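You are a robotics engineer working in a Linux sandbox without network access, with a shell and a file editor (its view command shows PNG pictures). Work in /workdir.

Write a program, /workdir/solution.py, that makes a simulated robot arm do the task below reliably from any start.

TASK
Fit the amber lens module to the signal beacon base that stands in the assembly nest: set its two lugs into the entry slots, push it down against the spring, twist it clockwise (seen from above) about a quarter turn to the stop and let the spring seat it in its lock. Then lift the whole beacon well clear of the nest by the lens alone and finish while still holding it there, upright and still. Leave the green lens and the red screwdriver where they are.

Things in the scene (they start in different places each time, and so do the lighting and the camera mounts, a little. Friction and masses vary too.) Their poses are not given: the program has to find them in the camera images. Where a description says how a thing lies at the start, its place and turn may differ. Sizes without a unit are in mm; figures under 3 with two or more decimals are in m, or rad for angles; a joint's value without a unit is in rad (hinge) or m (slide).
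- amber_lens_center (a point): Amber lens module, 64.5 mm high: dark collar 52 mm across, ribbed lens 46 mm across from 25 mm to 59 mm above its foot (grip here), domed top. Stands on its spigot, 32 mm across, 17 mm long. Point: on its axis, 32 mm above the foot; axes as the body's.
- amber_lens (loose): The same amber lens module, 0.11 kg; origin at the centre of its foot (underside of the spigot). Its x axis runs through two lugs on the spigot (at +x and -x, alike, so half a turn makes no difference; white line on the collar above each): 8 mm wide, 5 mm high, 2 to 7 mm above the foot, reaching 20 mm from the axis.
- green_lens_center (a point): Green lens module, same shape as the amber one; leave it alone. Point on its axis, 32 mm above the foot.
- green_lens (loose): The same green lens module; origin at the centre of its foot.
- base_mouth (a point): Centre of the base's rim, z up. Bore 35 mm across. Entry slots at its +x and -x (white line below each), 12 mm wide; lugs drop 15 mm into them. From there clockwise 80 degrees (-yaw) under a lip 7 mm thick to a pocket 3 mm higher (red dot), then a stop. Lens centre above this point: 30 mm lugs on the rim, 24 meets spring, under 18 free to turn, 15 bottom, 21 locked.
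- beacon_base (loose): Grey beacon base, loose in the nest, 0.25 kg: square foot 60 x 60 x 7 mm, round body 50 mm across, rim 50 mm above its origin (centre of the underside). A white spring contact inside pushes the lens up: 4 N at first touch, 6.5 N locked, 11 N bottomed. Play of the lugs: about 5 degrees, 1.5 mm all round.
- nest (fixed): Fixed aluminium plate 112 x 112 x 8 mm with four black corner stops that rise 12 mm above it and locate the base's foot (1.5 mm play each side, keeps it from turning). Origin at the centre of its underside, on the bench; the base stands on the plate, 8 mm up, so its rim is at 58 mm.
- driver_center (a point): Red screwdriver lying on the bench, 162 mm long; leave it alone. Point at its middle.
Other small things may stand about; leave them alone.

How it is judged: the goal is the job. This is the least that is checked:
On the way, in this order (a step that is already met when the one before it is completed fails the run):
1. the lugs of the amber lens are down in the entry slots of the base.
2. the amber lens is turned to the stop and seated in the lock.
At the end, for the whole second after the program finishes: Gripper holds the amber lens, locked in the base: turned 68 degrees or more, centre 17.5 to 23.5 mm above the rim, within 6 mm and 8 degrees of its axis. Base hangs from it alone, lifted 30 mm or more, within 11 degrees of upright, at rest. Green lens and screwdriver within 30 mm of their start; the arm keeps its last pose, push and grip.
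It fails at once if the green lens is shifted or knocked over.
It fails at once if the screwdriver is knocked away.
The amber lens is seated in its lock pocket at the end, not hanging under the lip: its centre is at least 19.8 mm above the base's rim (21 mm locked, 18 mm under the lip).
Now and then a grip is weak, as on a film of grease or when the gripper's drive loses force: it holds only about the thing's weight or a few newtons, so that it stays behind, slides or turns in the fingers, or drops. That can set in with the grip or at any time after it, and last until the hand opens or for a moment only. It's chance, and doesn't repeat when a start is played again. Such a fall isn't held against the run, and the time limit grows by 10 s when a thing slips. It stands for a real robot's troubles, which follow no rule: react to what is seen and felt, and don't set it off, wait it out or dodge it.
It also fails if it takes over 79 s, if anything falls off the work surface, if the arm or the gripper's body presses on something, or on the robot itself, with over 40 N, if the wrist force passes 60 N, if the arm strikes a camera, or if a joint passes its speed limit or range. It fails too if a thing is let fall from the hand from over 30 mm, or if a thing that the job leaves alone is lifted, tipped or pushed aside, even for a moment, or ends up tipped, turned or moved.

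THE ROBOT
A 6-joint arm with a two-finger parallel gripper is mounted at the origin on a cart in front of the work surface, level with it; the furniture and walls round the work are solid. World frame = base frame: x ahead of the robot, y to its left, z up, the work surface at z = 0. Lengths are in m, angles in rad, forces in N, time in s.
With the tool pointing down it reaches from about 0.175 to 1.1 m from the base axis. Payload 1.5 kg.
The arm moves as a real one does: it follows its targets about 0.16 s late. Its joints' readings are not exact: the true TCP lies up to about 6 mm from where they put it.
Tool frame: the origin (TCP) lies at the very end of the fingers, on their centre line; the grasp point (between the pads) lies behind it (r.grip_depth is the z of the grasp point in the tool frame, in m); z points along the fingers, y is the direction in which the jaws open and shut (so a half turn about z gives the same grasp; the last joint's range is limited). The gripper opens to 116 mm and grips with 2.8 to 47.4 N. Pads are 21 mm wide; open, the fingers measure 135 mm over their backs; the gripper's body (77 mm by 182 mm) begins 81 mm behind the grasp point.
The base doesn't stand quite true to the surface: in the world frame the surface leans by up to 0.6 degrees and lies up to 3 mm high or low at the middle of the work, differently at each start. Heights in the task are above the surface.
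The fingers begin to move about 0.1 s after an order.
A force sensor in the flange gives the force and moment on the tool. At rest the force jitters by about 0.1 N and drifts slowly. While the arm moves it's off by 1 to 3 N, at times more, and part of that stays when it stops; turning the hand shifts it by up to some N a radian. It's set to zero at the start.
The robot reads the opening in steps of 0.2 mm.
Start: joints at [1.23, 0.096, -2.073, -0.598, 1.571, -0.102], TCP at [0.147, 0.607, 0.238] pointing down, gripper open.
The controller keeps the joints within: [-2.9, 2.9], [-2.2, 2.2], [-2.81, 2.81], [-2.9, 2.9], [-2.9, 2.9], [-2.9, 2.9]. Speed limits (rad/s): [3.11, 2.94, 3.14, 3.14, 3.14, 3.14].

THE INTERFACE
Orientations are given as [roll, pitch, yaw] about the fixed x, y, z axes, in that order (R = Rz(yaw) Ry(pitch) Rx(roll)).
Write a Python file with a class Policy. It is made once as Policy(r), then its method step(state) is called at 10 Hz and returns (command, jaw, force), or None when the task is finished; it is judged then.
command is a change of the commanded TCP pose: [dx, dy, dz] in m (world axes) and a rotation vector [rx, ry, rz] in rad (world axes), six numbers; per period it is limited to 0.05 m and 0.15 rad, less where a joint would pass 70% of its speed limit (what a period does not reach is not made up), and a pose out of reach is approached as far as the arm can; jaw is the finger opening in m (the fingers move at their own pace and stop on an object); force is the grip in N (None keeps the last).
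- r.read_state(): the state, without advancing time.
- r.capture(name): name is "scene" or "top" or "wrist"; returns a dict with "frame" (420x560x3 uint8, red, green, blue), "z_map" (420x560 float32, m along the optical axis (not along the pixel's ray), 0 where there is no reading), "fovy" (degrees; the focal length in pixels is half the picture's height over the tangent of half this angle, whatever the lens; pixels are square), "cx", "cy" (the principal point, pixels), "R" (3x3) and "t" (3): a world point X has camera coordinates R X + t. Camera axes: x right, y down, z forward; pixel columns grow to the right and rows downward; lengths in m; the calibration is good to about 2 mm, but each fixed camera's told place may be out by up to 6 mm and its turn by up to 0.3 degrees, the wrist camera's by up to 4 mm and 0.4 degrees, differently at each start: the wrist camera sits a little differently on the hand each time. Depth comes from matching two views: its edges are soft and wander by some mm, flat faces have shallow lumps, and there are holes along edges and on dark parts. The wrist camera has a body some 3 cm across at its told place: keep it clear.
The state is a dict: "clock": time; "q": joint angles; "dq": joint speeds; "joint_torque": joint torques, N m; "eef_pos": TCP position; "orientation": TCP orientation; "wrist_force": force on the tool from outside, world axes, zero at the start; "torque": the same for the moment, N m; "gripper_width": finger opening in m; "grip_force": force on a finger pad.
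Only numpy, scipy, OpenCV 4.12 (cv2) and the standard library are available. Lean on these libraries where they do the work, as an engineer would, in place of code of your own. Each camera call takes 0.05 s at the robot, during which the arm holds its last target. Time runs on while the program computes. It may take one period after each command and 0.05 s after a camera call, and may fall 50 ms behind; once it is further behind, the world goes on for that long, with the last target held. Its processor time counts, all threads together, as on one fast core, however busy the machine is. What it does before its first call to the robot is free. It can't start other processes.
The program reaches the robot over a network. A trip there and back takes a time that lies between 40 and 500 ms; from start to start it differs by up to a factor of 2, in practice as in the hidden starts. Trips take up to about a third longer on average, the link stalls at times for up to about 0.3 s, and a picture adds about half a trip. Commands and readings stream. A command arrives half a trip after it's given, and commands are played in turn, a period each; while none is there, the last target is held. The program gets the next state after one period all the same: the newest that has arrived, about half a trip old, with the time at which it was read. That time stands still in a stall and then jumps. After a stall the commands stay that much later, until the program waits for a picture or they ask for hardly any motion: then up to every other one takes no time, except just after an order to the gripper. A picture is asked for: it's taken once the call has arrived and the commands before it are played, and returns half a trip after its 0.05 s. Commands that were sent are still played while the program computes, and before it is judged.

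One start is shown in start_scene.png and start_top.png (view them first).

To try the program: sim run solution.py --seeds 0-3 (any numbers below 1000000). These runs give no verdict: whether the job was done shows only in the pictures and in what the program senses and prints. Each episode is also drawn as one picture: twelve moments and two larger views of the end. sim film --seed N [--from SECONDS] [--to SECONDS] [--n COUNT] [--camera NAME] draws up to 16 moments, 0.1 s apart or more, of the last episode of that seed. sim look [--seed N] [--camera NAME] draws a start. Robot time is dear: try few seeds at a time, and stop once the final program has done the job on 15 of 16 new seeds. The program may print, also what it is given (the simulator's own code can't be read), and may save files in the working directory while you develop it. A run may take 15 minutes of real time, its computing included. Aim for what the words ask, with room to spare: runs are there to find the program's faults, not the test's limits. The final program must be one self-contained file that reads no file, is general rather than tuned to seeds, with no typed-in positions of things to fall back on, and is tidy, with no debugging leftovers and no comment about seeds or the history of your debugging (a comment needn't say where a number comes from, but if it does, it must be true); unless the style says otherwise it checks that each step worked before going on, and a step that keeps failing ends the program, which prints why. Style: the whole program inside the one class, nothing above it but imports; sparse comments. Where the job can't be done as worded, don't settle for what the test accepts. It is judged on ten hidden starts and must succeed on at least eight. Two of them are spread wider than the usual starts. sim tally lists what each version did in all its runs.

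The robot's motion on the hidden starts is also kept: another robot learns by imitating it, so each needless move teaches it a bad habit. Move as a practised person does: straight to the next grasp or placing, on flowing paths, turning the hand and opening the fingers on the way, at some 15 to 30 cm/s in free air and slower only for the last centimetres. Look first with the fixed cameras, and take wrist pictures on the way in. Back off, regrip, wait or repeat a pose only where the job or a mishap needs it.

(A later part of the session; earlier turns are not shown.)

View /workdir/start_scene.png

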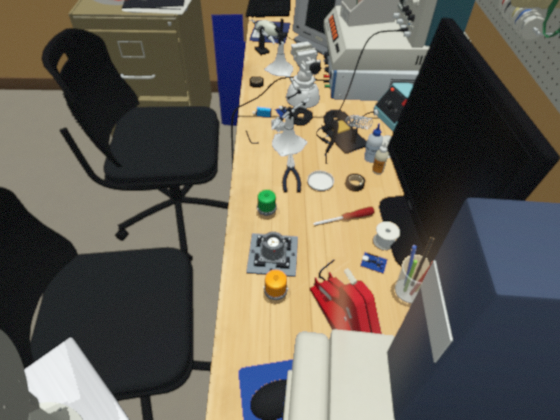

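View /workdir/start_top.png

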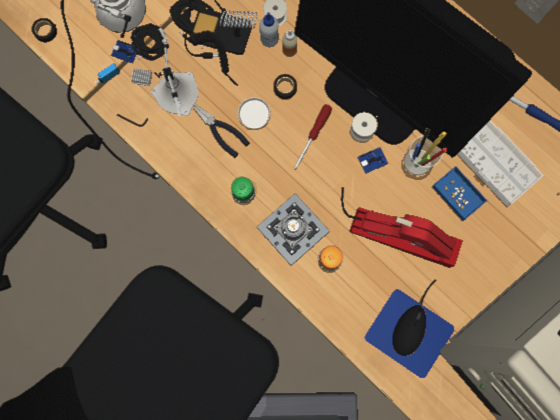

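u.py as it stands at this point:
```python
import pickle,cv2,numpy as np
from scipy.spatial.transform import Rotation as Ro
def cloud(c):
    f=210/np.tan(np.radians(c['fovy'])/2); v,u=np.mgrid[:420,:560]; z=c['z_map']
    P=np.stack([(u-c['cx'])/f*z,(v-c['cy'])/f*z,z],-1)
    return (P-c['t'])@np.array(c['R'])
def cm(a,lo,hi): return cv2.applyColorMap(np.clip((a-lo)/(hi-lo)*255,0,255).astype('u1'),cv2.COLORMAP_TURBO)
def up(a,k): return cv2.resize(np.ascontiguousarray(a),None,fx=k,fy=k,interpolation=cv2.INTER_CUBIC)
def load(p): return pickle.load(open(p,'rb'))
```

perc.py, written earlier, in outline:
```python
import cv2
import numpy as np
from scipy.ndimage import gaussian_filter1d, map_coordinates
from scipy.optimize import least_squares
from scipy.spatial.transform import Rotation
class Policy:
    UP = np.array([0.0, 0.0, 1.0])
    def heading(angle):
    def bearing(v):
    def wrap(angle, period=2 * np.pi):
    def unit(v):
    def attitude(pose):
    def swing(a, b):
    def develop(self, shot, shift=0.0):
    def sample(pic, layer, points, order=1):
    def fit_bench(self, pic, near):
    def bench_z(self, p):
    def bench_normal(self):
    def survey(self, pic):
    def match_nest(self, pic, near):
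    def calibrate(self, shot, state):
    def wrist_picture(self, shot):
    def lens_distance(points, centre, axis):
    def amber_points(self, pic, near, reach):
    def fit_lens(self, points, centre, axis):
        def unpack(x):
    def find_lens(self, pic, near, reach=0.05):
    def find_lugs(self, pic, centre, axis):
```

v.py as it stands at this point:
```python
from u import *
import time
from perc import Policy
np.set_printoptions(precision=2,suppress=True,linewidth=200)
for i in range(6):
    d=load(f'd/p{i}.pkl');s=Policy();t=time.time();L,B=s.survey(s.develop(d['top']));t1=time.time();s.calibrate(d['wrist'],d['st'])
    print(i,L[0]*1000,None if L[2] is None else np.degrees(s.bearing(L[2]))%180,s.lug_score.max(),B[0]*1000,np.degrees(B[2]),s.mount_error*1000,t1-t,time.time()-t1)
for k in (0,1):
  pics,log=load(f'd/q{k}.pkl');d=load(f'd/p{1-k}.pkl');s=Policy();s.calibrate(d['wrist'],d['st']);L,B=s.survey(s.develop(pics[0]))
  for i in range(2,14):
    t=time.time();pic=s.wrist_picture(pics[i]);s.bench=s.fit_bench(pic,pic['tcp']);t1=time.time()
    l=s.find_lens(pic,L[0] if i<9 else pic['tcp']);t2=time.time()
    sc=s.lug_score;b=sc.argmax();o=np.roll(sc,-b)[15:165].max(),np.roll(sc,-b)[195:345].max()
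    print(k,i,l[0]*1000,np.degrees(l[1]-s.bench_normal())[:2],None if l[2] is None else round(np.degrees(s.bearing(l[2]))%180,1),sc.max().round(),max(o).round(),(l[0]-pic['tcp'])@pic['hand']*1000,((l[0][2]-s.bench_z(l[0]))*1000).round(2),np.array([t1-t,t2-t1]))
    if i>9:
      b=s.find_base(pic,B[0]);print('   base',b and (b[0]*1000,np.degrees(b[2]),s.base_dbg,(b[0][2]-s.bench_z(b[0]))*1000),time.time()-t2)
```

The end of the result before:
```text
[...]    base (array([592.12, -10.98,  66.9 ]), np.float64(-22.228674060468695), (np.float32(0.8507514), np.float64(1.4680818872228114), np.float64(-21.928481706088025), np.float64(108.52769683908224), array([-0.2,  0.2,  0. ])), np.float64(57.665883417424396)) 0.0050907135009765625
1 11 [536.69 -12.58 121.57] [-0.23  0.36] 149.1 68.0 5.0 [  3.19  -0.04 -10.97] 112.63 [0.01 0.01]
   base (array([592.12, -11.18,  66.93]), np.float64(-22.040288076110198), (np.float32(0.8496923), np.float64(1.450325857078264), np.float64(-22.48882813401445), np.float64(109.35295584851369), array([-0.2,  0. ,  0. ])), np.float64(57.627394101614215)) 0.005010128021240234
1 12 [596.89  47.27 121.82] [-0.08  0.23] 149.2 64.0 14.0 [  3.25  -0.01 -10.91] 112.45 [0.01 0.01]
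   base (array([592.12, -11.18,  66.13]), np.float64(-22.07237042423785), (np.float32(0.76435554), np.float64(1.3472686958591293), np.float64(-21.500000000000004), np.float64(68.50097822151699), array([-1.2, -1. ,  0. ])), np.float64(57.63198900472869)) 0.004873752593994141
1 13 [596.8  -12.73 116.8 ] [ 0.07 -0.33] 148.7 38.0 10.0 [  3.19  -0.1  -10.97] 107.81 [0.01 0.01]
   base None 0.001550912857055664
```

```bash
cd /workdir; cat > mot.txt <<'E'

    # ---- motion

    def step(self, state):
        self.state = state
        try:
            return next(self.script, None)
        except RuntimeError as error:
            print("Stopped:", error)
            return None

    def order(self, pose):
        turn = (self.attitude(pose) * self.attitude(self.pose).inv()).as_rotvec()
        command = np.r_[pose[:3] - self.pose[:3], turn]
        self.pose = np.array(pose)
        return command, self.jaw, self.GRIP

    def glide(self, *legs, ramp=0.5, until=None):
        """Flows through (pose, speed) legs with rounded corners; True if `until` cut it short."""
        poses, times = [self.pose], [0.0]
        for pose, speed in legs:
            change = pose - poses[-1]
            times.append(times[-1] + max(np.linalg.norm(change[:3]) / speed,
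                                         np.linalg.norm(change[3:]) / self.TURN_RATE, 0.05))
            poses.append(pose)
        window = np.hanning(round(ramp / 0.1) + 2)[1:-1]
        ticks = 0.1 * (np.arange(1, np.ceil(times[-1] / 0.1) + len(window))[:, None] - np.arange(len(window)))
        path = np.column_stack([np.interp(ticks, times, axis) @ window / window.sum() for axis in np.transpose(poses)])
        for pose in path:
            if until and until():
                return True
            yield self.order(pose)
        return False

    def hold(self, seconds, until=None):
        for _ in range(round(seconds / 0.1)):
            if until and until():
                return True
            yield self.order(self.pose)
        return False

    def hand_for(self, centre, axis, yaw):
        """Hand pose that puts the held lens on a centre and an axis."""
        level = self.attitude([0, 0, 0, 0, 0, yaw])
        pose = np.r_[centre, self.swing(level.apply(self.held[1]), axis).as_rotvec()[:2], yaw]
        pose[:3] -= self.attitude(pose).apply(self.held[0])
        return pose

    def look(self):
        pic = self.wrist_picture(self.robot.capture("wrist"))
        self.state = self.robot.read_state()
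        return pic
E
cat > exp.txt <<'E'
    GRIP=30; TURN_RATE=1.1
    def __init__(self,r):
        self.robot=r; self.jaw=.116; self.script=self.job()
    def job(s):
        st=s.state; s.pose=np.r_[st['eef_pos'],0,0,st['orientation'][2]]
        L,B=s.survey(s.develop(s.robot.capture('top'))); s.calibrate(s.robot.capture('wrist'),s.robot.read_state())
        y=s.wrap(s.bearing(L[2]),np.pi) if L[2] is not None else 0
        s.jaw=.08
        yield from s.glide((np.r_[L[0]+[0,0,.065],0,0,y],.28))
        pic=s.look(); s.bench=s.fit_bench(pic,L[0]); L=s.find_lens(pic,L[0])
        yield from s.glide((np.r_[L[0]+[0,0,-.003],0,0,y],.1)); s.jaw=.03
        yield from s.hold(1.2)
        yb=s.wrap(B[2]-s.bearing(L[2])+y,np.pi)
        yield from s.glide((s.pose+[0,0,.07,0,0,0],.15),(np.r_[B[0]-.055*s.heading(yb)+[0,0,.045],0,0,yb],.2))
        pic=s.look(); s.bench=s.fit_bench(pic,B[0]); L=s.find_lens(pic,pic['tcp']); B=s.find_base(pic,B[0])
        s.held=(L[0]-pic['tcp'])@pic['hand'],L[1]@pic['hand']
        yb+=s.wrap(B[2]-(s.bearing(L[2])-s.bearing(pic['hand'][:,0])+yb),np.pi)
        at=lambda h,t=0: s.hand_for(B[0]+h*B[1],B[1],yb-t)
        yield from s.glide((at(.045),.15),(at(.034),.05)); yield from s.hold(.6)
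        F0=s.state['wrist_force'];T0=s.state['torque'];z0=at(0)
        def show():
            st=s.state;print(round(st['clock'],1),'cmd',np.round((s.pose-z0)[:3]*1000,1),round(np.degrees(yb-s.pose[5]),1),'is',np.round((st['eef_pos']-z0[:3])*1000,1),round(np.degrees(yb-st['orientation'][2]),1),(st['wrist_force']-F0).round(1),(st['torque']-T0).round(2),round(st['gripper_width'],4))
        yield from s.glide((at(.010),.008),ramp=.2,until=lambda:show() or s.state['wrist_force'][2]-F0[2]>22)
        yield from s.hold(.7,show)
        yield from s.glide((at(.0155),.02),ramp=.2,until=show)
        yield from s.glide((at(.0155,1.3),.02),until=show)
        s.TURN_RATE=.15
        yield from s.glide((at(.0155,1.75),.02),ramp=.2,until=lambda:show() or s.state['torque'][2]-T0[2]>.4)
        yield from s.hold(.7,show)
        t=yb-s.state['orientation'][2]-.05
        yield from s.glide((at(.0155,t),.02),(at(.03,t),.01),(at(.07,t),.1),until=show)
        yield from s.hold(.7,show)
        import pickle; pickle.dump((s.look(),s.held,B),open('d/e.pkl','wb'))
E
cat head.txt exp.txt see.txt mot.txt > exp.py; sim run exp.py --seeds 2
```

```text
seed 2: ran (24.64 s)
  peaks (forces smoothed over 0.04 s; joint_speed as a share of its limit): {'wrist_N': 13.77, 'joint_speed': 0.36}
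  printed:
    10.4 cmd [-0.2 -0.3 34. ] 0.0 is [-0.2  0.4 34.8] -0.0 [0. 0. 0.] [0. 0. 0.] 0.0457
    10.5 cmd [-0.2 -0.3 33.6] 0.0 is [-0.2  0.3 34.9] -0.0 [ 0.1 -0.2 -0.1] [-0.    0.   -0.01] 0.0457
    10.6 cmd [-0.2 -0.3 32.8] 0.0 is [-0.2  0.3 34.9] -0.0 [-0.  -0.4 -0.3] [ 0.01 -0.    0.01] 0.0457
    10.7 cmd [-0.2 -0.3 32. ] 0.0 is [-0.2  0.3 34.9] -0.0 [ 0.3 -0.2 -0.5] [ 0.    0.   -0.01] 0.0457
    10.8 cmd [-0.2 -0.3 31.2] 0.0 is [-0.2  0.4 34.8] -0.0 [-0.1  0.2 -0.2] [ 0.    0.   -0.01] 0.0457
    10.9 cmd [-0.2 -0.2 30.4] 0.0 is [ 0.1  0.3 34.6] -0.0 [ 0.  -0.8 -0.3] [-0.01  0.    0.  ] 0.0457
    11.0 cmd [-0.2 -0.2 29.6] 0.0 is [ 0.4  0.3 34.1] -0.0 [ 0.  -0.8  0.2] [ 0.    0.01 -0.  ] 0.0457
    11.1 cmd [-0.2 -0.2 28.8] 0.0 is [ 0.4  0.3 33.3] -0.0 [-0.2 -0.2  0.4] [0.   0.01 0.  ] 0.0457
    11.2 cmd [-0.2 -0.2 28. ] 0.0 is [ 0.6  0.3 32.6] -0.0 [ 0.1 -0.6  0.6] [-0.    0.01  0.01] 0.0457
    11.3 cmd [-0.2 -0.2 27.2] 0.0 is [ 0.7  0.3 32. ] -0.0 [-0.1 -0.4  0.9] [-0.    0.02 -0.  ] 0.0457
    11.4 cmd [-0.2 -0.2 26.4] 0.0 is [ 0.8  0.2 31.3] -0.0 [-0.3 -0.4  0.9] [ 0.    0.01 -0.02] 0.0457
    11.5 cmd [-0.2 -0.2 25.6] 0.0 is [ 0.9  0.2 30.6] -0.0 [-0.4 -0.4  0.5] [-0.  0.  0.] 0.0457
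    11.6 cmd [-0.1 -0.2 24.8] 0.0 is [ 1.   0.2 29.8] -0.0 [-0.6  0.2  0.1] [-0.01  0.01 -0.01] 0.0457
    11.7 cmd [-0.1 -0.2 24. ] 0.0 is [ 1.1  0.2 29.1] -0.0 [-0.3 -0.6  0.6] [-0.03  0.07  0.  ] 0.0457
    11.8 cmd [-0.1 -0.2 23.2] 0.0 is [ 1.2  0.2 28.3] -0.0 [-0.2 -1.   0.9] [-0.08  0.17 -0.01] 0.0457
    11.9 cmd [-0.1 -0.2 22.4] 0.0 is [ 1.3 -0.1 27.6] 0.0 [-0.3 -0.1  0.7] [-0.05  0.17  0.  ] 0.0457
    12.0 cmd [-0.1 -0.2 21.6] 0.0 is [ 1.4 -0.3 26.9] 0.0 [-0.8 -0.7  1.3] [-0.07  0.26 -0.  ] 0.0457
    12.1 cmd [-0.1 -0.2 20.8] 0.0 is [ 1.5 -0.3 26.1] 0.0 [-0.8 -0.3  0.3] [-0.06  0.24 -0.  ] 0.0457
    12.2 cmd [-0.1 -0.2 20. ] 0.0 is [ 1.6 -0.3 25.4] 0.0 [-0.4 -0.6  0.3] [-0.05  0.25  0.  ] 0.0457
    12.3 cmd [-0.1 -0.2 19.2] 0.0 is [ 1.4 -0.2 24.4] 0.0 [ 0.4 -0.3  0.7] [-0.    0.01 -0.  ] 0.0457
    12.4 cmd [-0.1 -0.2 18.4] 0.0 is [ 1.4 -0.2 23.7] 0.0 [0.3 0.1 2.7] [ 0.   -0.06  0.  ] 0.0457
    12.5 cmd [-0.1 -0.1 17.6] 0.0 is [ 1.2 -0.2 22.9] 0.0 [ 1.1 -0.6  2.8] [ 0.02 -0.14 -0.01] 0.0457
    12.6 cmd [-0.1 -0.1 16.8] 0.0 is [ 0.8 -0.1 21.8] 0.0 [ 0.5 -0.8  2.2] [ 0.03 -0.14  0.01] 0.0457
    12.7 cmd [-0.1 -0.1 16. ] 0.0 is [ 0.5 -0.1 20.6] 0.0 [ 0.6 -0.6  3.4] [ 0.04 -0.14 -0.01] 0.0457
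    12.8 cmd [-0.1 -0.1 15.2] 0.0 is [ 0.3 -0.  19.7] 0.0 [ 0.3 -0.1  3.2] [ 0.04 -0.14 -0.  ] 0.0457
    12.9 cmd [-0.1 -0.1 14.4] 0.0 is [ 0.2 -0.  18.8] 0.0 [ 0.4 -0.   2.7] [ 0.03 -0.15  0.01] 0.0457
    13.0 cmd [-0.1 -0.1 13.6] 0.0 is [ 0.2 -0.  18. ] 0.0 [0.5 0.2 2.6] [ 0.03 -0.15 -0.  ] 0.0457
    13.1 cmd [-0.1 -0.1 12.8] 0.0 is [ 0.2 -0.1 17.3] 0.0 [ 0.1 -0.3  4.7] [ 0.02  0.07 -0.01] 0.0457
    13.2 cmd [-0.1 -0.1 12. ] 0.0 is [ 0.3 -0.1 16.5] 0.0 [-0.9 -0.3  4.9] [-0.    0.13 -0.01] 0.0457
    13.3 cmd [-0.1 -0.1 11.2] 0.0 is [ 0.3 -0.1 15.7] 0.0 [-1.2  0.2  5.6] [-0.01  0.2  -0.01] 0.0457
    13.4 cmd [-0.1 -0.1 10.4] 0.0 is [ 0.3 -0.1 14.9] 0.0 [-1.4 -0.5  6.1] [-0.02  0.25 -0.  ] 0.0457
    13.5 cmd [-0.1 -0.1 10. ] 0.0 is [ 0.3 -0.1 14.1] 0.0 [-1.9 -0.1  7.2] [-0.03  0.32 -0.01] 0.0457
    13.6 cmd [-0.1 -0.1 10. ] 0.0 is [ 0.3 -0.1 13.4] 0.0 [-2.3 -0.6  7.2] [-0.04  0.41 -0.01] 0.0457
    13.7 cmd [-0.1 -0.1 10. ] 0.0 is [ 0.3 -0.1 12.6] 0.0 [-2.5 -0.3  7.8] [-0.06  0.49 -0.01] 0.0457
    13.8 cmd [-0.1 -0.1 10. ] 0.0 is [ 0.4 -0.1 11.9] 0.0 [-2.4 -0.2  8.5] [-0.08  0.56 -0.  ] 0.0457
    13.9 cmd [-0.1 -0.1 10. ] 0.0 is [ 0.4 -0.1 11.4] 0.0 [-2.3 -0.4  8.6] [-0.08  0.62 -0.  ] 0.0457
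    14.0 cmd [-0.1 -0.1 10. ] 0.0 is [ 0.4 -0.1 11.2] 0.0 [-2.4 -0.5  8.5] [-0.09  0.55  0.01] 0.0457
    14.1 cmd [-0.1 -0.1 10. ] 0.0 is [ 0.5 -0.1 11.2] 0.0 [-1.7  0.   8.6] [-0.06  0.57 -0.02] 0.0457
    14.2 cmd [-0.1 -0.1 10. ] 0.0 is [ 0.5 -0.1 11.2] 0.0 [-2.2 -0.4  8.5] [-0.06  0.56 -0.01] 0.0457
    14.3 cmd [-0.1 -0.1 11. ] 0.0 is [ 0.5 -0.1 11.2] 0.0 [-1.8 -0.3  8.5] [-0.06  0.57 -0.01] 0.0457
    14.4 cmd [-0.1 -0.1 13. ] 0.0 is [ 0.5 -0.1 11.2] 0.0 [-1.8 -0.3  8.7] [-0.07  0.56 -0.02] 0.0457
    14.5 cmd [-0.1 -0.1 14.7] 0.0 is [ 0.5 -0.1 11.2] 0.0 [-2.1 -0.1  8.5] [-0.06  0.57 -0.01] 0.0457
    14.6 cmd [-0.1 -0.1 15.5] 0.0 is [ 0.5 -0.1 11.2] 0.0 [-1.9 -0.2  8.8] [-0.06  0.58 -0.  ] 0.0457
    14.7 cmd [-0.1 -0.1 15.5] 0.5 is [ 0.5 -0.1 11.2] 0.0 [-1.9  0.1  8.6] [-0.07  0.56 -0.01] 0.0457
    14.8 cmd [-0.1 -0.1 15.5] 2.6 is [ 0.5 -0.1 11.2] 0.0 [-2.  -0.2  8.3] [-0.06  0.57 -0.  ] 0.0457
    14.9 cmd [-0.  -0.2 15.5] 6.8 is [ 0.6 -0.1 11.9] 0.0 [-1.9  0.   8.3] [-0.03  0.47 -0.02] 0.0457
    15.0 cmd [ 0.  -0.2 15.5] 12.6 is [ 0.6 -0.1 12.9] 0.1 [-1.   0.2  7.6] [-0.04  0.22 -0.01] 0.0457
    15.1 cmd [ 0.1 -0.3 15.5] 18.9 is [ 0.6 -0.1 13.3] 0.6 [-1.4  0.7  7.1] [-0.03  0.08 -0.  ] 0.0457
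    15.2 cmd [ 0.1 -0.3 15.5] 25.2 is [ 0.6 -0.1 13.4] 2.4 [0.4 1.  6.6] [-0.03 -0.05  0.01] 0.0457
    15.3 cmd [ 0.2 -0.3 15.5] 31.5 is [ 0.4 -0.1 13.3] 5.8 [-0.4  0.5  8. ] [-0.04  0.04  0.03] 0.0457
    15.4 cmd [ 0.3 -0.4 15.5] 37.8 is [ 0.2 -0.1 13.1] 10.6 [-3.2 -0.4 11.8] [-0.15  0.89  0.29] 0.0454
    15.5 cmd [ 0.3 -0.4 15.5] 44.1 is [ 0.1 -0.  13.1] 16.4 [5.5 1.7 6.3] [-0.1  -1.62  0.13] 0.0454
    15.6 cmd [ 0.4 -0.5 15.5] 50.4 is [-1.3  0.1 12. ] 22.6 [ 0.2  0.7 -2.1] [-0.07 -0.08  0.02] 0.0454
    15.7 cmd [ 0.4 -0.5 15.5] 56.7 is [-1.4  0.1 11.9] 28.8 [ 1.9  0.2 -2.2] [-0.21 -0.36  0.1 ] 0.0454
    15.8 cmd [ 0.5 -0.5 15.5] 62.9 is [-1.4  0.1 11.9] 35.1 [ 1.8  2.2 -2.1] [-0.14 -0.41  0.08] 0.0454
    15.9 cmd [ 0.5 -0.6 15.5] 68.4 is [-1.5  0.1 11.8] 41.4 [ 3.2  2.3 -1.6] [-0.24 -0.58  0.11] 0.0454
    16.0 cmd [ 0.6 -0.6 15.5] 72.2 is [-1.6  0.1 11.8] 47.7 [ 3.1  0.1 -1.1] [-0.22 -0.64  0.11] 0.0454
    16.1 cmd [ 0.6 -0.6 15.5] 74.1 is [-1.8  0.1 11.6] 54.0 [ 2.2  1.4 -1.1] [-0.26 -0.72  0.1 ] 0.0454
    16.2 cmd [ 0.6 -0.6 15.5] 74.5 is [-1.7  0.  11.7] 60.1 [ 5.6 -0.1 -0.6] [-0.5  -0.91  0.12] 0.0454
    16.3 cmd [ 0.6 -0.6 15.5] 74.9 is [-1.7 -0.  11.7] 65.6 [6.1 1.  2.5] [-0.58 -1.07  0.1 ] 0.0454
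    16.4 cmd [ 0.6 -0.6 15.5] 75.8 is [-1.7 -0.1 11.8] 69.9 [ 6.7 -0.3  2.3] [-0.64 -1.12  0.1 ] 0.0454
    16.5 cmd [ 0.6 -0.6 15.5] 76.6 is [-1.6 -0.1 11.8] 72.5 [ 7.2 -0.6  4.3] [-0.66 -1.16  0.09] 0.0454
    16.6 cmd [ 0.6 -0.7 15.5] 77.5 is [-1.6 -0.1 11.8] 73.8 [6.4 0.6 4.4] [-0.65 -1.18  0.1 ] 0.0454
    16.7 cmd [ 0.6 -0.7 15.5] 78.4 is [-1.6 -0.1 11.9] 74.6 [ 6.6 -0.3  4.5] [-0.68 -1.19  0.1 ] 0.0454
    16.8 cmd [ 0.6 -0.7 15.5] 79.2 is [-1.6 -0.1 11.8] 75.4 [ 7.  -0.9  4.7] [-0.7  -1.2   0.11] 0.0454
    16.9 cmd [ 0.6 -0.7 15.5] 80.1 is [-1.6 -0.1 11.9] 76.2 [ 7.2 -1.2  6.2] [-0.74 -1.21  0.12] 0.0454
    17.0 cmd [ 0.6 -0.7 15.5] 80.9 is [-1.6 -0.1 11.9] 77.1 [ 7.6 -0.4  5.1] [-0.73 -1.21  0.11] 0.0454
    17.1 cmd [ 0.6 -0.7 15.5] 81.8 is [-1.6 -0.2 11.9] 77.9 [ 7.1 -0.3  5.6] [-0.79 -1.22  0.11] 0.0454
    17.2 cmd [ 0.6 -0.7 15.5] 82.6 is [-1.6 -0.2 11.9] 78.8 [ 6.7 -0.6  5.9] [-0.85 -1.22  0.12] 0.0454
    17.3 cmd [ 0.6 -0.7 15.5] 83.5 is [-1.5 -0.2 11.9] 79.6 [ 7.5 -0.9  6.9] [-0.89 -1.26  0.11] 0.0454
    17.4 cmd [ 0.6 -0.7 15.5] 84.4 is [-1.5 -0.2 11.9] 80.5 [ 7.2 -0.7  7.5] [-0.93 -1.26  0.1 ] 0.0454
    17.5 cmd [ 0.6 -0.7 15.5] 85.2 is [-1.4 -0.2 12. ] 81.3 [ 6.9 -1.2  6.3] [-0.86 -1.02  0.09] 0.0454
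    17.6 cmd [ 0.6 -0.8 15.5] 86.1 is [-1.4 -0.2 12. ] 82.2 [ 6.6 -1.1  8.4] [-0.8  -0.95  0.09] 0.0454
    17.7 cmd [ 0.6 -0.8 15.5] 86.9 is [-1.4 -0.2 12. ] 83.1 [ 7.  -1.7  7.9] [-0.8  -1.01  0.09] 0.0454
    17.8 cmd [ 0.6 -0.8 15.5] 87.8 is [-1.3 -0.2 12. ] 83.9 [ 6.7 -0.7  8.4] [-0.83 -1.06  0.1 ] 0.0454
    17.9 cmd [ 0.6 -0.8 15.5] 88.7 is [-1.3 -0.2 12. ] 84.8 [ 6.6 -1.5  8.7] [-0.89 -1.08  0.1 ] 0.0454
    18.0 cmd [ 0.6 -0.8 15.5] 89.5 is [-1.3 -0.3 12.1] 85.6 [ 6.8 -2.1  8.6] [-1.05 -1.07  0.13] 0.0454
    18.1 cmd [ 0.6 -0.8 15.5] 90.4 is [-1.3 -0.3 12.1] 86.5 [ 7.  -1.9  8.7] [-1.15 -1.06  0.15] 0.0454
    18.2 cmd [ 0.6 -0.8 15.5] 91.2 is [-1.3 -0.5 12.1] 87.3 [ 7.4 -2.8  9.3] [-1.29 -1.06  0.17] 0.0454
    18.3 cmd [ 0.6 -0.8 15.5] 92.1 is [-1.4 -0.6 12.1] 88.2 [ 7.4 -2.6  9.8] [-1.45 -1.05  0.19] 0.0454
    18.4 cmd [ 0.6 -0.8 15.5] 93.0 is [-1.3 -0.7 12.1] 89.0 [ 5.8 -3.2  8.7] [-1.56 -0.78  0.22] 0.0454
    18.5 cmd [ 0.6 -0.9 15.5] 93.8 is [-1.2 -0.8 12.1] 89.9 [ 5.9 -3.6  7.9] [-1.7  -0.78  0.29] 0.0454
    18.6 cmd [ 0.6 -0.9 15.5] 94.7 is [-1.2 -0.9 12.1] 90.7 [ 5.4 -4.6  8.3] [-1.8  -0.79  0.42] 0.0454
    18.6 cmd [ 0.6 -0.9 15.5] 94.7 is [-1.2 -0.9 12.1] 90.7 [ 5.4 -4.6  8.3] [-1.8  -0.79  0.42] 0.0454
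    18.7 cmd [ 0.6 -0.9 15.5] 94.7 is [-1.3 -0.9 12.1] 91.5 [ 6.1 -5.   8.9] [-1.9  -0.82  0.57] 0.0454
    18.8 cmd [ 0.6 -0.9 15.5] 94.7 is [-1.3 -1.2 12.1] 92.5 [ 6.  -6.   9.4] [-2.22 -0.74  0.27] 0.0454
    18.9 cmd [ 0.6 -0.9 15.5] 94.7 is [-1.3 -1.2 12.2] 93.3 [ 6.6 -6.5  8.7] [-2.36 -0.83  0.48] 0.0454
    19.0 cmd [ 0.6 -0.9 15.5] 94.7 is [-1.2 -1.3 12.2] 94.0 [ 6.5 -6.7  8.6] [-2.49 -0.93  0.64] 0.0454
    19.1 cmd [ 0.6 -0.9 15.5] 94.7 is [-1.2 -1.4 12.2] 94.3 [ 7.1 -7.   8.9] [-2.52 -0.98  0.7 ] 0.0454
    19.2 cmd [ 0.6 -0.9 15.5] 94.7 is [-1.2 -1.4 12.2] 94.4 [ 6.7 -6.7  8.8] [-2.54 -0.99  0.71] 0.0454
    19.3 cmd [ 0.6 -0.9 15.5] 94.7 is [-1.3 -1.4 12.2] 94.4 [ 7.  -7.   8.7] [-2.55 -0.99  0.72] 0.0454
    19.4 cmd [ 0.6 -0.9 15.5] 94.6 is [-1.2 -1.4 12.2] 94.4 [ 6.8 -7.1  8.5] [-2.55 -0.98  0.73] 0.0454
    19.5 cmd [ 0.6 -0.9 15.5] 94.3 is [-1.3 -1.4 12.2] 94.4 [ 7.  -6.9  8.7] [-2.56 -1.    0.72] 0.0454
    19.6 cmd [ 0.6 -0.9 15.5] 93.7 is [-1.3 -1.4 12.2] 94.4 [ 6.9 -7.   8.6] [-2.57 -0.99  0.74] 0.0454
    19.7 cmd [ 0.6 -0.8 15.5] 93.0 is [-1.3 -1.4 12.2] 94.4 [ 6.9 -7.3  8.8] [-2.55 -1.    0.72] 0.0454
    19.8 cmd [ 0.6 -0.8 15.7] 92.3 is [-1.2 -1.4 12.2] 94.4 [ 6.8 -6.8  8.5] [-2.56 -0.99  0.72] 0.0454
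    19.9 cmd [ 0.6 -0.8 16.2] 91.8 is [-1.3 -1.4 12.2] 94.3 [ 7.  -7.   8.3] [-2.52 -0.99  0.61] 0.0454
    20.0 cmd [ 0.6 -0.8 16.9] 91.6 is [-1.3 -1.4 12.2] 93.9 [ 6.7 -6.6  8.3] [-2.37 -0.96  0.41] 0.0454
    20.1 cmd [ 0.6 -0.8 17.9] 91.5 is [-1.3 -1.3 12.1] 93.3 [ 6.5 -5.5  7.5] [-2.16 -0.95  0.25] 0.0454
    20.2 cmd [ 0.6 -0.9 18.9] 91.5 is [-1.3 -1.2 12.1] 92.6 [ 6.5 -4.3  6.9] [-1.86 -0.98  0.19] 0.0454
    20.3 cmd [ 0.6 -0.9 19.9] 91.5 is [-1.4 -1.2 12.2] 92.1 [ 8.  -3.5  5.9] [-1.57 -1.28  0.16] 0.0454
    20.4 cmd [ 0.6 -0.9 20.9] 91.5 is [-1.8 -1.1 12.5] 91.8 [ 8.4 -2.6  2.3] [-1.37 -1.41  0.15] 0.0454
    20.5 cmd [ 0.6 -0.9 21.9] 91.5 is [-2.2 -1.  12.9] 91.7 [ 7.9 -1.9  0.3] [-1.23 -1.45  0.18] 0.0454
    20.6 cmd [ 0.6 -0.9 22.9] 91.5 is [-2.5 -0.8 13.5] 91.6 [ 8.  -0.9 -0.3] [-1.01 -1.35  0.19] 0.0454
    20.7 cmd [ 0.6 -0.9 23.9] 91.5 is [-2.8 -0.6 14.2] 91.6 [ 7.7 -0.3 -1. ] [-0.87 -1.19  0.2 ] 0.0454
    20.8 cmd [ 0.6 -0.9 24.9] 91.5 is [-3.1 -0.6 14.8] 91.6 [ 6.1 -0.4 -1.5] [-0.75 -1.    0.21] 0.0454
    20.9 cmd [ 0.6 -0.9 25.9] 91.5 is [-3.5 -0.3 15.6] 91.6 [ 6.2 -0.3 -1.3] [-0.75 -1.04  0.22] 0.0454
    21.0 cmd [ 0.6 -0.9 26.9] 91.5 is [-4.2  0.2 16.9] 91.5 [ 5.9  1.6 -4.4] [-0.51 -0.88  0.19] 0.0454
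    21.1 cmd [ 0.6 -0.9 27.9] 91.5 is [-3.3  0.3 19.6] 91.5 [ 4.1  2.  -3.6] [-0.42 -0.52  0.13] 0.0454
    21.2 cmd [ 0.6 -0.9 29.5] 91.5 is [-1.8  0.2 22.6] 91.5 [ 2.5  1.5 -3.7] [-0.36 -0.29  0.2 ] 0.0454
    21.3 cmd [ 0.5 -1.  33.2] 91.5 is [-1.1  0.1 24.5] 91.5 [ 2.   2.  -4.1] [-0.42  0.03  0.16] 0.0454
    21.4 cmd [ 0.5 -1.  39.7] 91.5 is [-0.7  0.1 26. ] 91.5 [ 1.6  0.8 -4. ] [-0.49  0.25  0.11] 0.0454
    21.5 cmd [ 0.4 -1.1 48.7] 91.5 is [-0.4  0.2 27.4] 91.5 [ 1.7  2.5 -3.3] [0.02 0.21 0.05] 0.0454
    21.6 cmd [ 0.4 -1.2 57.8] 91.5 is [ 0.5  0.5 29.6] 91.5 [ 1.9  2.2 -3.3] [-0.05  0.01  0.04] 0.0454
    21.7 cmd [ 0.3 -1.2 64.9] 91.5 is [ 0.6  0.4 32.7] 91.5 [ 2.1  2.5 -2.6] [-0.03  0.02  0.04] 0.0454
    21.8 cmd [ 0.3 -1.3 68.7] 91.5 is [ 0.3  0.5 38. ] 91.5 [ 2.4  1.9 -3.9] [-0.01  0.03  0.03] 0.0454
    21.9 cmd [ 0.3 -1.3 69.9] 91.5 is [ 0.4  0.4 46. ] 91.5 [ 2.7  1.7 -2. ] [-0.03  0.03  0.04] 0.0454
    22.0 cmd [ 0.3 -1.3 70. ] 91.5 is [ 0.8 -0.3 55.3] 91.5 [ 3.3  1.7 -2.4] [-0.04  0.04  0.04] 0.0454
    22.1 cmd [ 0.3 -1.3 70. ] 91.5 is [ 1.2 -0.7 63.5] 91.6 [ 2.5  2.5 -1.7] [-0.02  0.03  0.03] 0.0454
    22.2 cmd [ 0.3 -1.3 70. ] 91.5 is [ 1.3 -0.8 68.6] 91.6 [ 2.5  3.1 -1.8] [-0.03  0.03  0.04] 0.0454
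    22.3 cmd [ 0.3 -1.3 70. ] 91.5 is [ 0.9 -0.9 70.4] 91.6 [ 2.6  3.  -2.5] [-0.02  0.03  0.03] 0.0454
    22.4 cmd [ 0.3 -1.3 70. ] 91.5 is [ 0.5 -0.8 70.4] 91.5 [ 2.5  1.9 -2.5] [-0.01  0.04  0.05] 0.0454
    22.5 cmd [ 0.3 -1.3 70. ] 91.5 is [ 0.3 -0.8 70.3] 91.5 [ 2.2  2.2 -2.6] [-0.01  0.03  0.04] 0.0454
    22.6 cmd [ 0.3 -1.3 70. ] 91.5 is [ 0.2 -0.8 70.3] 91.5 [ 2.1  2.1 -2.9] [-0.02  0.02  0.04] 0.0454
seed 2 drawn, picture: /workdir/pics/film_9_2.png
1 run
```

View /workdir/pics/film_9_2.png

```bash
cd /workdir; cat > v.py <<'E'
from u import *
from perc import Policy
np.set_printoptions(precision=2,suppress=True,linewidth=200)
pic,held,B=load('d/e.pkl');s=Policy();s.bench=s.fit_bench(pic,B[0]);l=s.find_lens(pic,pic['tcp'])
print(held[0]*1000,np.degrees(held[1]),(l[0]-pic['tcp'])@pic['hand']*1000,np.degrees(l[1]@pic['hand']),np.degrees(s.bearing(l[2])-B[2]),np.degrees(s.bearing(l[2]@pic['hand'])))
h=(pic['xyz']-l[0])@l[1]
cv2.imwrite('d/z.png',np.hstack([up(pic['frame'][130:350,130:350,::-1],4),up(cm(h,-.08,-.04)[130:350,130:350],4)]))
E
python3 v.py
```

View /workdir/d/z.png

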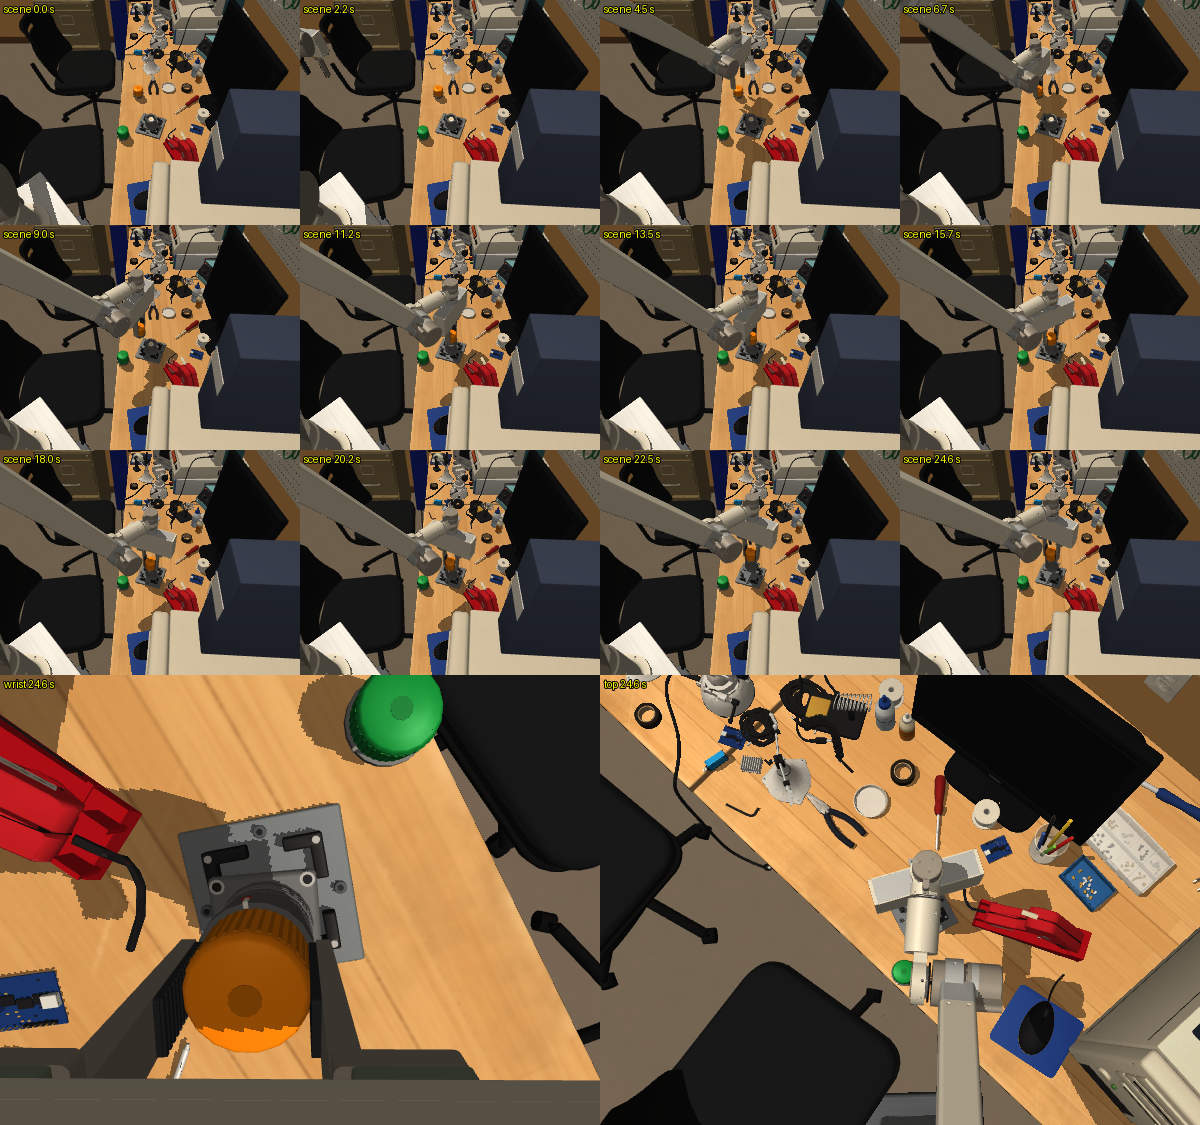

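```text
[ 0.69  0.17 -2.07] [  0.29  -0.08 -57.29] [ 1.01  0.17 -8.9 ] [  0.4   -0.23 -57.29] -89.98019174727197 -9.54166684149519
```

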